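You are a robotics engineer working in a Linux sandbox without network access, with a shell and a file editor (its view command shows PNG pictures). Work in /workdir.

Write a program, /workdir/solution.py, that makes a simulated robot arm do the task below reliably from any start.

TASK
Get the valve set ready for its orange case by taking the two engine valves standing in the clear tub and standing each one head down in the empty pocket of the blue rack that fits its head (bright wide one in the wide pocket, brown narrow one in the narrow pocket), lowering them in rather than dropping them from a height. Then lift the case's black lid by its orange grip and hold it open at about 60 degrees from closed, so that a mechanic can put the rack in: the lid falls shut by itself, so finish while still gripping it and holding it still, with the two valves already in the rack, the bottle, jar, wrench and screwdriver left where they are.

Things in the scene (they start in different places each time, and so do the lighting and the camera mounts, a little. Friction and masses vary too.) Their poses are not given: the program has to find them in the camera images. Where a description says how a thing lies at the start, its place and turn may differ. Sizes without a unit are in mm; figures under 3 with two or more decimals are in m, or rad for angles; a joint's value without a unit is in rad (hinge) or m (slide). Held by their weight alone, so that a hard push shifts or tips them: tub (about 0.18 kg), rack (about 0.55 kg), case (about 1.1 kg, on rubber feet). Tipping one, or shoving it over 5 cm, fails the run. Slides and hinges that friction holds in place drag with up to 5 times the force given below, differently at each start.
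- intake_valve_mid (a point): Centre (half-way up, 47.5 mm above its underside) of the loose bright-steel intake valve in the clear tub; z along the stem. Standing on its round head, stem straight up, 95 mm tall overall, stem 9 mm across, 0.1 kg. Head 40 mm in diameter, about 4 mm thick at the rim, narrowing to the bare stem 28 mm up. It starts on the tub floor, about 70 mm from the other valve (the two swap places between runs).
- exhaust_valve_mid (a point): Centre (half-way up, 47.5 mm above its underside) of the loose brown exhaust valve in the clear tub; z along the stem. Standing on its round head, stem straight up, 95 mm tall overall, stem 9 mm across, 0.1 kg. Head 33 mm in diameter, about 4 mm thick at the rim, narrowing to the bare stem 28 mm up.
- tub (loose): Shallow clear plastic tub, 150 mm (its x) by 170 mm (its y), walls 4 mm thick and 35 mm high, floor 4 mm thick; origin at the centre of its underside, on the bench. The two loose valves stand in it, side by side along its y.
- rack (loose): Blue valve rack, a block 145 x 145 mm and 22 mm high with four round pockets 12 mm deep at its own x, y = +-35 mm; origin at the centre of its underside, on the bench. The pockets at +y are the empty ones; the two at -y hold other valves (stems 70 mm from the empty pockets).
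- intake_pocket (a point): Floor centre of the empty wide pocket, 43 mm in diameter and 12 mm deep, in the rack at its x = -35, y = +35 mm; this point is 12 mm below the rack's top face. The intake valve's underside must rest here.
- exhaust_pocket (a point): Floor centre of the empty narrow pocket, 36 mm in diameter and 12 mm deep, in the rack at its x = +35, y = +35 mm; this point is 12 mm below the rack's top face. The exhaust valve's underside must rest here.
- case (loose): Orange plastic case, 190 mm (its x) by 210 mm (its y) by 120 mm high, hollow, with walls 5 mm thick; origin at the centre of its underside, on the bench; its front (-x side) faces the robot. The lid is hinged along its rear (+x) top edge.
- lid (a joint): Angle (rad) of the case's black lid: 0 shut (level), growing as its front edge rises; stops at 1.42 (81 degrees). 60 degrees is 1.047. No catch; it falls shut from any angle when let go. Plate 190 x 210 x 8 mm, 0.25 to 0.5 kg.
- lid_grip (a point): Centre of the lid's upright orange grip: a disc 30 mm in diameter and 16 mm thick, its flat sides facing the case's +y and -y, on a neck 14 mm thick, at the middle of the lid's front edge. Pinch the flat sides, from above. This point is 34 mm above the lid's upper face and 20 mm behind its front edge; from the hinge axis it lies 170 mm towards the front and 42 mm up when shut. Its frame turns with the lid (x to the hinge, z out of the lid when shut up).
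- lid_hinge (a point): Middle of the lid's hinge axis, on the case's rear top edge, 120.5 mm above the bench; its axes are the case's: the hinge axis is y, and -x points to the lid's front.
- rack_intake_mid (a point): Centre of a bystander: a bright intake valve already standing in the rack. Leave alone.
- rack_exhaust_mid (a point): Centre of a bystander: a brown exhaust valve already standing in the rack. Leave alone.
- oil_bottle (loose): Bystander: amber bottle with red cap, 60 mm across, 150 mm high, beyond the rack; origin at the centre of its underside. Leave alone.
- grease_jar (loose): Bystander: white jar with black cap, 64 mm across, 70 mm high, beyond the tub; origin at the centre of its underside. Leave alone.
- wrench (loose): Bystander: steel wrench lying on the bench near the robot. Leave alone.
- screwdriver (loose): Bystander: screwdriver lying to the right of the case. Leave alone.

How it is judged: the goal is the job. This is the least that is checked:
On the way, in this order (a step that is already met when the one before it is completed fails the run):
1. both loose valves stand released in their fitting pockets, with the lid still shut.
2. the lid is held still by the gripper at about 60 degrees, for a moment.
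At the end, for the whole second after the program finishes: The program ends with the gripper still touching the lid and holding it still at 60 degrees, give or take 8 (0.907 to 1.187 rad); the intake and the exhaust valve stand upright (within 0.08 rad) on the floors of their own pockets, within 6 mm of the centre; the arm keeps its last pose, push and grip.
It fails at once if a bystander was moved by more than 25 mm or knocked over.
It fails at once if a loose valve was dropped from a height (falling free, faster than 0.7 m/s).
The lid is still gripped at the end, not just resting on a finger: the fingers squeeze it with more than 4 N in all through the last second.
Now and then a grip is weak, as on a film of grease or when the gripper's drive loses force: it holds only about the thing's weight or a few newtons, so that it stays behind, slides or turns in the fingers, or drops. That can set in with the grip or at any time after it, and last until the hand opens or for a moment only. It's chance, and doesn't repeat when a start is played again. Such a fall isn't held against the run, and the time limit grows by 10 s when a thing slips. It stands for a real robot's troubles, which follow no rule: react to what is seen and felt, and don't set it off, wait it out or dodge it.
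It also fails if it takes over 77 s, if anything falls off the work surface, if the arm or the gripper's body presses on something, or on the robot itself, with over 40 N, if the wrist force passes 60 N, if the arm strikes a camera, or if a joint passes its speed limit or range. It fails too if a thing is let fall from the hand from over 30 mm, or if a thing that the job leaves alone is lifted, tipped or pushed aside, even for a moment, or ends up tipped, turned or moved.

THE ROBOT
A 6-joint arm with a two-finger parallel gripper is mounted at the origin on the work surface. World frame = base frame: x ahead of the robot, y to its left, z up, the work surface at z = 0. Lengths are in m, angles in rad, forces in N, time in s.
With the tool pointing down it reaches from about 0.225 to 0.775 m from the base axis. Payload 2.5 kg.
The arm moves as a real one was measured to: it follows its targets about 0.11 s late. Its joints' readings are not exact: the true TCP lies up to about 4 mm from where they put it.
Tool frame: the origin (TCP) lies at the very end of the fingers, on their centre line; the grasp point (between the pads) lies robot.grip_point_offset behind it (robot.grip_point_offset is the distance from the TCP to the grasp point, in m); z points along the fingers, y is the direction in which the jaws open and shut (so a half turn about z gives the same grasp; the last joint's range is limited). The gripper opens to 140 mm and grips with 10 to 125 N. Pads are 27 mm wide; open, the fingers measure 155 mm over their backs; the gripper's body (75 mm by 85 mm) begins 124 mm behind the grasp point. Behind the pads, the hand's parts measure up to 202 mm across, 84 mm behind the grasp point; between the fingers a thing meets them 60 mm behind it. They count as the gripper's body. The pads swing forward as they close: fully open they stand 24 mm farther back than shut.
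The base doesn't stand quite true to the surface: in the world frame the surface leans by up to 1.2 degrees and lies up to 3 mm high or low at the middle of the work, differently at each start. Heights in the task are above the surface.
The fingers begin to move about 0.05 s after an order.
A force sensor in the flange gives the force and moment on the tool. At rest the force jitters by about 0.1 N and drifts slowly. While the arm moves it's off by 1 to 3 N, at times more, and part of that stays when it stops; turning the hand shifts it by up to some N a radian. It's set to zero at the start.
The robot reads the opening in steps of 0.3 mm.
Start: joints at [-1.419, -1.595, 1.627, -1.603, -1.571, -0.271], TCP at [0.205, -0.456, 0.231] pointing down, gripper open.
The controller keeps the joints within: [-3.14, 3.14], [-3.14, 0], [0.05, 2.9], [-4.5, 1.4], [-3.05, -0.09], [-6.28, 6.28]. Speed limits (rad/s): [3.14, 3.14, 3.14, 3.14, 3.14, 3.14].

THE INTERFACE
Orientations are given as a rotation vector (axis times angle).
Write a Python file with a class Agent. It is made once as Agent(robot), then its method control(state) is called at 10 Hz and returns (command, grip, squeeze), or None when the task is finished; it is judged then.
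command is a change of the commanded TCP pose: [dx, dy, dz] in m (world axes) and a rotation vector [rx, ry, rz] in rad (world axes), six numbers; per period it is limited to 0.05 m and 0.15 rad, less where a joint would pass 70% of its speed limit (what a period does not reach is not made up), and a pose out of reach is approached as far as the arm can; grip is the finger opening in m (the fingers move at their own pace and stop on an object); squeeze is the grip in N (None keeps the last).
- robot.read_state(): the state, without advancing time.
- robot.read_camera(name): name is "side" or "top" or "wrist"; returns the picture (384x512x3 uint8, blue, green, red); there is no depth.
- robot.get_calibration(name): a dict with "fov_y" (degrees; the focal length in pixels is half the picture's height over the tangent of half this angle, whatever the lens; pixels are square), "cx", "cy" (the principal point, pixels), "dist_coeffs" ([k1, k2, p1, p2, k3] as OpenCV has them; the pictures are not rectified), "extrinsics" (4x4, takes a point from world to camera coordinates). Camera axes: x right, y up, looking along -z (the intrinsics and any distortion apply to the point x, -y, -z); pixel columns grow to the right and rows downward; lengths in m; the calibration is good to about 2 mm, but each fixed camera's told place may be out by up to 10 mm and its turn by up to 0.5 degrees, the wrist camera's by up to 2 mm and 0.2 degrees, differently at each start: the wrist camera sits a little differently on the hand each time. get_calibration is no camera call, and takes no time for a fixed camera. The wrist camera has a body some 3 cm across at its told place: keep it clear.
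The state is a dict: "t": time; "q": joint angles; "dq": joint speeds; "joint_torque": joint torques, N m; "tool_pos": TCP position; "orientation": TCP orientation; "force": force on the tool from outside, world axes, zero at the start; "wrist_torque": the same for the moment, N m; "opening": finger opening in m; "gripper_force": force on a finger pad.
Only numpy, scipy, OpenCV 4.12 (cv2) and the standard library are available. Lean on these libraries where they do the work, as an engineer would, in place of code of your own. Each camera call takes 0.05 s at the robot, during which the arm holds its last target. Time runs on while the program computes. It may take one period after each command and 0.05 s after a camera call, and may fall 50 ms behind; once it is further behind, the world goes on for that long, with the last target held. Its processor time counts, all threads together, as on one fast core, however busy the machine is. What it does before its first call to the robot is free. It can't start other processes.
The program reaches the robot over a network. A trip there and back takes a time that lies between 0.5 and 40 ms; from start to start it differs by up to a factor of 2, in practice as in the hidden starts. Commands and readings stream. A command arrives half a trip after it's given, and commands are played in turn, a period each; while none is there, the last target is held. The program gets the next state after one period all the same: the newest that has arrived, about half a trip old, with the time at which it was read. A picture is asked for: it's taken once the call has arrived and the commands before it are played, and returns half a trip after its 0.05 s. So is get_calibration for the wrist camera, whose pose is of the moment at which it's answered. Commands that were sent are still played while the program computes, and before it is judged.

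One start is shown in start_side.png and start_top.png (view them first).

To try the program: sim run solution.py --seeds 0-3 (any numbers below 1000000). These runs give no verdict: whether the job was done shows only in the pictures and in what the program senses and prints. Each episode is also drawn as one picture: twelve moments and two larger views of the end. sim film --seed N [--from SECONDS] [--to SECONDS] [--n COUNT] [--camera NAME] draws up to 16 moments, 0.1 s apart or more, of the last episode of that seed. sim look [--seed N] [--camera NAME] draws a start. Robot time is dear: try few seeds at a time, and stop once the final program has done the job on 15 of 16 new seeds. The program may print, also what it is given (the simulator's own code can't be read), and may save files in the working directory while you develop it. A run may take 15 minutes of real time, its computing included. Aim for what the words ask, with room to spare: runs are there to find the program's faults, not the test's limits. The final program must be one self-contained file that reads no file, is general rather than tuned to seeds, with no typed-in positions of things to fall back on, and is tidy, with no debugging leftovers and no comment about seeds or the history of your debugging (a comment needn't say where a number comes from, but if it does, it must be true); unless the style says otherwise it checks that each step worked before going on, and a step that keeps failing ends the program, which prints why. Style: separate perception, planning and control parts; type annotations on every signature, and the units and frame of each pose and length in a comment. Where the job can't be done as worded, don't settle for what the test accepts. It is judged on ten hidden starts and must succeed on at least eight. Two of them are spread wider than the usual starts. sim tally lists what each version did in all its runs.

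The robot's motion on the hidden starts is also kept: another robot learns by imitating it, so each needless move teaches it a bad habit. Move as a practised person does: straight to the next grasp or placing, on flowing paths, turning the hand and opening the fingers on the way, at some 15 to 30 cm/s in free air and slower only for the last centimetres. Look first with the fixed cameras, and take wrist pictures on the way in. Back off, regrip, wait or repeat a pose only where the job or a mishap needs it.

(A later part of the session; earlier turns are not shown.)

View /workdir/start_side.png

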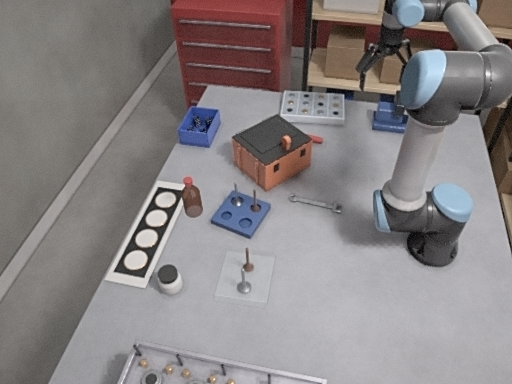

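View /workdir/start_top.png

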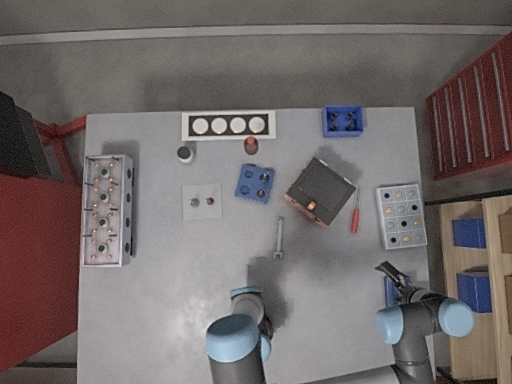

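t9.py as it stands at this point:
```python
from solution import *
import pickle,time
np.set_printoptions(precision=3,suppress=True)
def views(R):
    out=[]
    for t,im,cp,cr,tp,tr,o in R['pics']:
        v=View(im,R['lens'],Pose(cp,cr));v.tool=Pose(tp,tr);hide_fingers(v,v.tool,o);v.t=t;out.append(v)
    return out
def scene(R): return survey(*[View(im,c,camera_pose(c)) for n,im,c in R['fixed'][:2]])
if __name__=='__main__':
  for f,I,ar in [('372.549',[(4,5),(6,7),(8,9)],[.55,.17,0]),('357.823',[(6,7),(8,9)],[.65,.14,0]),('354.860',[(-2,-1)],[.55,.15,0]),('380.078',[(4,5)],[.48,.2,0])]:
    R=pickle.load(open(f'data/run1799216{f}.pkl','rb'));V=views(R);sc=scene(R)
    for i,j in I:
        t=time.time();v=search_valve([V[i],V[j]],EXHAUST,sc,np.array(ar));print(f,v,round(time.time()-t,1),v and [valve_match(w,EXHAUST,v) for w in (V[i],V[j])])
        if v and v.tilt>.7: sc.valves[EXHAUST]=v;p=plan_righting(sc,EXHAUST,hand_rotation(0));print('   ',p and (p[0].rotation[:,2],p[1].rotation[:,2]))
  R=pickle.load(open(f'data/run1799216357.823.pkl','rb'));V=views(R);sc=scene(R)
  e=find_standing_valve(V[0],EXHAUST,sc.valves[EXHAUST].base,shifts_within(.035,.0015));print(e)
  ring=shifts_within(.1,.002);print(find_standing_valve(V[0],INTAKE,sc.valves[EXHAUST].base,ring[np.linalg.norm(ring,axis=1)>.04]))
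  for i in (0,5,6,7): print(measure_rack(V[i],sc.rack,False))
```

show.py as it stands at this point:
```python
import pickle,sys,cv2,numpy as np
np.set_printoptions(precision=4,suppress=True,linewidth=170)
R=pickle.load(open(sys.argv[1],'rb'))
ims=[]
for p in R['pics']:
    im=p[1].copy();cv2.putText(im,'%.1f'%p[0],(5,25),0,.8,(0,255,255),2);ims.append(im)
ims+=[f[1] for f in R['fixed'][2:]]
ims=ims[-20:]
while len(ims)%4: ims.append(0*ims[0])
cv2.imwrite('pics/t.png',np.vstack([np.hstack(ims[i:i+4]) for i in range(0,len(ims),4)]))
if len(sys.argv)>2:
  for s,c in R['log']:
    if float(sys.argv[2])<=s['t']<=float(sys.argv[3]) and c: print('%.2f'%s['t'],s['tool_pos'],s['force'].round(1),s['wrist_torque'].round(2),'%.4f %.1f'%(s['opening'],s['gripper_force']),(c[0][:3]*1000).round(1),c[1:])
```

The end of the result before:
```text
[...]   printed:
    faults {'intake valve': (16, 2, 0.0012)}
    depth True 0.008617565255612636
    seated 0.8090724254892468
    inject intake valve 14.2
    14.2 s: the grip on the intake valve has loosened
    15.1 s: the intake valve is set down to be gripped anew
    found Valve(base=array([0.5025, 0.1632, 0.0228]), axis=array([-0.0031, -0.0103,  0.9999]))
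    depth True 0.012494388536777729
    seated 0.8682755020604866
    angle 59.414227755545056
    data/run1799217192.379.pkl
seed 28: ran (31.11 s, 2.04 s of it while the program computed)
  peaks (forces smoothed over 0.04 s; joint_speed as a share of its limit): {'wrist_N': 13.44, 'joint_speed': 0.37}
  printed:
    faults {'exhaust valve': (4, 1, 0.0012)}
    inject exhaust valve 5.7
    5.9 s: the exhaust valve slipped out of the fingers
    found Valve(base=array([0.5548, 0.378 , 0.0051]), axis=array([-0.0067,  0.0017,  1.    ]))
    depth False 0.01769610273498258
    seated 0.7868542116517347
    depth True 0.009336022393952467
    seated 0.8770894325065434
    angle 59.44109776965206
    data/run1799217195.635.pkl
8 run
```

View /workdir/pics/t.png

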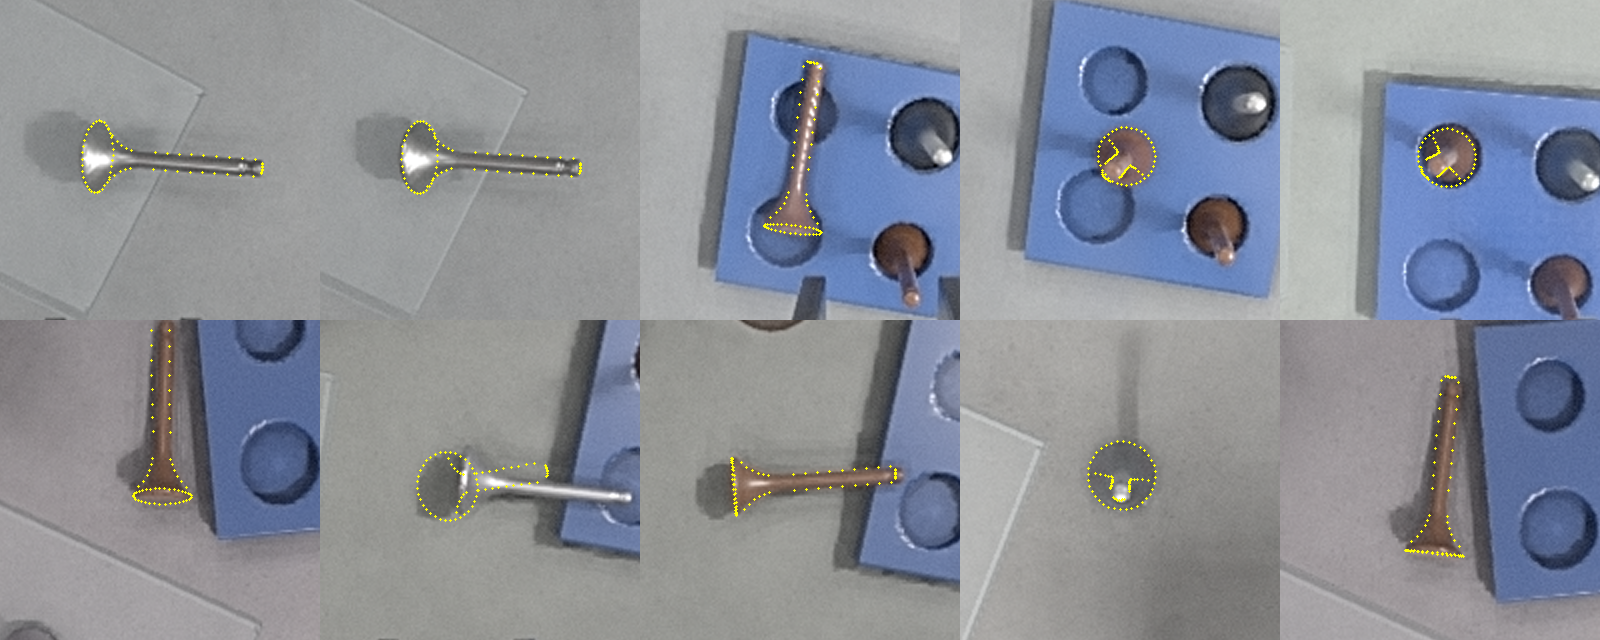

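```bash
cd /workdir; cat > t12.py <<'E'
from t9 import *
import glob
np.set_printoptions(precision=2,suppress=True,linewidth=200)
ims=[]
for f,ts,kind in [('134.726',[6.0,15.1],EXHAUST),('134.726',[22.9,32.6],INTAKE),('130.325',[23.2],INTAKE),('161.664',[6.1],EXHAUST),('188.022',[23],INTAKE)]:
    R=pickle.load(open(f'data/run1799217{f}.pkl','rb'));V=views(R)
    for t in ts:
        v=max([v for v in V if v.t<t+.15],key=lambda v:v.t)
        st=[s for s,c in R['log'] if v.t-.5<s['t']<v.t+.1]
        h=fit_head(v,kind,Valve(np.array([.0005,0,.058]),-UP).moved(v.tool),.003)
        print(f,round(v.t,1),[round(s['gripper_force'],1) for s in st],h and v.tool.to_inner(h.base)*1e3)
        sl=-np.arange(-.006,.014,.002)[:,None]*h.axis
        print('  head',valve_match(v,kind,h,sl,(1,0,0)));print('  tip ',valve_match(v,kind,h,sl,(0,0,1)))
        im=cv2.resize(v.image[170:290,210:310],None,fx=3.5,fy=3.5,interpolation=cv2.INTER_CUBIC)
        for e in valve_outline(kind,h,v.pose.position)[::2]:
            for p in v.project(e.points): cv2.circle(im,tuple(np.round((p-[210,170]+.5)*3.5-.5).astype(int)),1,(0,255,255),-1)
        ims.append(im)
cv2.imwrite('pics/t2.png',np.hstack(ims[:5]))
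E
python3 t12.py; python3 show.py data/run1799217188.022.pkl 22.5 26.5; python3 - <<'E'
import pickle,cv2,numpy as np
P=pickle.load(open('/workdir/data/run1799217133.368.pkl','rb'))['pics']
ims=[]
for p in [p for p in P if p[0]<11][:9]+[p for p in P if 17<p[0]<25][:7]:
    im=p[1].copy();cv2.putText(im,'%.1f'%p[0],(5,25),0,.8,(0,255,255),2);ims.append(im)
while len(ims)%4: ims.append(0*ims[0])
cv2.imwrite('/workdir/pics/t.png',np.vstack([np.hstack(ims[i:i+4]) for i in range(0,len(ims),4)]))
E
```

View /workdir/pics/t2.png

View /workdir/pics/t.png

```text
134.726 5.5 [15.2, 15.1, 15.1, 15.1, 15.1] [ 0.39  0.56 58.62]
  head [0.78 0.91 0.91 0.91 0.91 0.91 0.91 0.83 0.69 0.55]
  tip  [0.01 0.01 0.1  0.01 0.18 0.79 1.   1.   0.26 0.92]
134.726 15.1 [15.2, 15.2, 15.2, 15.2, 15.2] [ 1.36  0.67 57.23]
  head [0.81 0.93 0.93 0.92 0.92 0.92 0.88 0.86 0.66 0.53]
  tip  [0.02 0.   0.   0.07 0.   1.   1.   0.98 0.8  0.8 ]
134.726 22.4 [15.9, 15.9, 15.9, 15.9, 15.9, 15.9] [-0.05  0.54 59.86]
  head [0.84 0.87 0.95 0.89 0.96 0.96 0.96 0.9  0.82 0.68]
  tip  [0.03 0.   0.01 0.03 0.15 0.92 0.83 0.85 0.86 0.87]
134.726 32.6 [16.1, 16.1, 16.1, 16.1, 16.1] [ 1.02  0.63 57.63]
  head [0.9  0.84 0.91 0.88 0.89 0.92 0.95 0.93 0.76 0.65]
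  tip  [0.   0.   0.   0.02 0.   1.   1.   0.57 1.   1.  ]
130.325 22.6 [16.0, 16.0, 16.0, 16.0, 16.0] [-0.39  0.63 59.4 ]
  head [0.85 0.92 0.88 0.84 0.85 0.84 0.87 0.89 0.89 0.84]
  tip  [0.01 0.03 0.01 0.09 0.12 0.82 0.98 0.47 0.83 0.87]
161.664 5.6 [15.1, 15.1, 15.1, 15.1, 15.1] [ 0.4  -0.87 58.01]
  head [0.79 0.91 0.91 0.91 0.91 0.91 0.92 0.84 0.66 0.47]
  tip  [0.   0.   0.   0.   0.01 0.82 0.86 1.   0.27 0.47]
188.022 23.1 [15.0, 15.0, 15.0, 15.0, 15.0, 15.0] [ 0.07 -0.27 58.97]
  head [0.89 0.96 0.96 0.96 0.96 0.95 0.94 0.87 0.72 0.63]
  tip  [0.08 0.09 0.07 0.   0.16 0.06 0.93 1.   0.07 0.51]
22.57 [0.4978 0.181  0.1078] [-0.9  0.9 -2.5] [ 0.02 -0.01 -0.04] 0.0081 15.0 [ 11.4 -15.5   0. ] (0.0, 13.0)
22.68 [0.5091 0.1655 0.1078] [-1.4  1.5 -2.2] [-0.    0.   -0.05] 0.0081 15.0 [ 11.4 -15.5   0. ] (0.0, 13.0)
22.77 [0.5205 0.1501 0.1078] [-0.6  0.2 -1.3] [ 0.    0.   -0.01] 0.0081 15.0 [ 11.4 -15.5   0. ] (0.0, 13.0)
22.88 [0.5319 0.1346 0.1078] [-1.5  0.4 -1.4] [ 0.01 -0.01 -0.03] 0.0081 15.0 [ 11.4 -15.5   0. ] (0.0, 13.0)
22.98 [0.5433 0.1192 0.1078] [ 0.1 -0.5 -2. ] [ 0.02 -0.02 -0.03] 0.0081 15.0 [ 11.4 -15.5   0. ] (0.0, 13.0)
23.15 [0.5576 0.0995 0.1076] [-1.4  2.4 -1.4] [ 0.21  0.21 -0.03] 0.0081 15.0 [ 4.6 -6.2  3. ] (0.0, 13.0)
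23.25 [0.5659 0.0884 0.108 ] [-0.4 -0.  -1.8] [-0.14 -0.09 -0.04] 0.0081 15.0 [ 1.1 -1.5  3. ] (0.0, 13.0)
23.35 [0.5718 0.0802 0.11  ] [ 0.1 -0.6 -1.7] [-0.15 -0.1  -0.03] 0.0081 15.0 [0. 0. 0.] (0.0, 13.0)
23.45 [0.5742 0.077  0.1127] [ 0.2  0.8 -1.4] [-0.05 -0.06 -0.04] 0.0081 15.0 [0. 0. 0.] (0.0, 13.0)
23.55 [0.5747 0.0764 0.1136] [-0.1  0.7 -1.7] [-0.   -0.01 -0.03] 0.0081 15.0 [0. 0. 0.] (0.0, 13.0)
23.73 [0.5747 0.0763 0.1137] [-0.1  0.9 -1.3] [ 0.    0.   -0.03] 0.0081 15.0 [ 0.7 -1.   0. ] (0.0, 13.0)
23.91 [0.5747 0.0763 0.1137] [-0.5  1.2 -1.9] [ 0.02  0.02 -0.04] 0.0081 15.0 [ 5.2 -7.1  0. ] (0.0, 13.0)
24.01 [0.5756 0.0751 0.1137] [-1.5  1.9 -1.6] [ 0.15  0.1  -0.05] 0.0081 15.0 [  9.6 -13.3   0. ] (0.0, 13.0)
24.11 [0.5798 0.0695 0.1137] [-1.6  2.3 -1.5] [ 0.16  0.15 -0.02] 0.0081 15.0 [  9.7 -13.3  -2.9] (0.0, 13.0)
24.21 [0.5881 0.0583 0.1136] [ 0.1  1.2 -0.8] [ 0.05  0.03 -0.04] 0.0081 15.0 [ 5.2 -7.1 -4.7] (0.0, 13.0)
24.31 [0.5973 0.0456 0.1115] [-0.3  0.1 -0. ] [-0.14 -0.08 -0.04] 0.0081 15.0 [ 0.7 -1.  -4.7] (0.0, 13.0)
24.41 [0.6033 0.0371 0.1072] [ 0.4 -0.5  0.2] [-0.18 -0.1  -0.04] 0.0081 15.0 [ 0.   0.  -4.7] (0.0, 13.0)
24.51 [0.6054 0.0341 0.1026] [ 0.1 -0.4 -1.2] [-0.05 -0.04 -0.01] 0.0081 15.0 [ 0.   0.  -4.7] (0.0, 13.0)
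24.61 [0.6058 0.0336 0.0978] [-0.3  0.1 -1.3] [-0.01  0.01 -0.01] 0.0081 15.0 [ 0.1  0.1 -4.7] (0.0, 13.0)
24.78 [0.6059 0.0336 0.0919] [-0.7  0.2 -0.8] [-0.02  0.02 -0.01] 0.0081 15.0 [ 0.1  0.1 -4.7] (0.0, 13.0)
24.88 [0.606  0.0337 0.0884] [-0.4  0.5 -0.7] [ 0.    0.03 -0.03] 0.0081 15.0 [ 0.   0.  -2.9] (0.0, 13.0)
24.98 [0.606  0.0337 0.0839] [ 0.1 -0.2 -1.3] [-0.01  0.01 -0.  ] 0.0081 15.0 [ 0.   0.  -1.7] (0.0, 13.0)
25.08 [0.606  0.0338 0.0805] [-0.   0.3 -1.3] [ 0.   -0.01 -0.02] 0.0081 15.0 [ 0.   0.  -1.7] (0.0, 13.0)
25.18 [0.606  0.0338 0.0784] [-0.6  1.5 -1. ] [ 0.    0.02 -0.04] 0.0081 15.0 [ 0.   0.  -1.7] (0.0, 13.0)
25.28 [0.606  0.0338 0.0767] [-0.8  1.3 -1.1] [ 0.01  0.02 -0.04] 0.0081 15.0 [ 0.   0.  -1.7] (0.0, 13.0)
25.38 [0.606  0.0338 0.075 ] [-0.4  0.5 -0.6] [-0.    0.03 -0.03] 0.0081 15.0 [ 0.   0.  -1.7] (0.0, 13.0)
25.48 [0.606  0.0338 0.0733] [ 0.4  0.5 -0.9] [-0.    0.02 -0.01] 0.0081 15.0 [ 0.   0.  -1.7] (0.0, 13.0)
25.58 [0.606  0.0338 0.0716] [ 0.1  0.7 -1.1] [-0.    0.01 -0.01] 0.0081 15.0 [ 0.   0.  -1.7] (0.0, 13.0)
25.68 [0.606  0.0338 0.0699] [ 0.6  0.7 -1.2] [-0.    0.02 -0.02] 0.0081 15.0 [ 0.   0.  -1.7] (0.0, 13.0)
25.78 [0.606  0.0338 0.0682] [ 0.5  0.5 -1.1] [-0.01  0.01 -0.  ] 0.0081 15.0 [ 0.   0.  -0.9] (0.0, 13.0)
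25.88 [0.6065 0.0338 0.0673] [-3.2  1.9 13.5] [ 0.29  1.1  -0.02] 0.0081 16.1 [0. 0. 2.] (0.036, 13.0)
25.98 [0.6068 0.0338 0.067 ] [-0.   0.9 -0.3] [ 0.01 -0.04 -0.03] 0.0119 0.0 [0. 0. 0.] (0.036, 13.0)
26.08 [0.6061 0.0338 0.0668] [-0.6  0.5 -0.4] [ 0.    0.   -0.03] 0.0349 0.0 [0.  0.  0.7] (0.036, 13.0)
26.18 [0.6061 0.0338 0.0673] [-0.1  1.2 -0.3] [ 0.01  0.02 -0.03] 0.0359 0.0 [0.  0.  5.9] (0.036, 13.0)
26.28 [0.606  0.0338 0.0682] [-0.6  0.8 -0.9] [ 0.    0.01 -0.04] 0.0359 0.0 [ 0.   0.  14.3] (0.036, 13.0)
26.46 [0.606  0.0338 0.0745] [-0.3  0.8 -1.7] [-0.    0.02 -0.02] 0.0359 0.0 [ 0.   0.  22.3] (0.036, 13.0)
```

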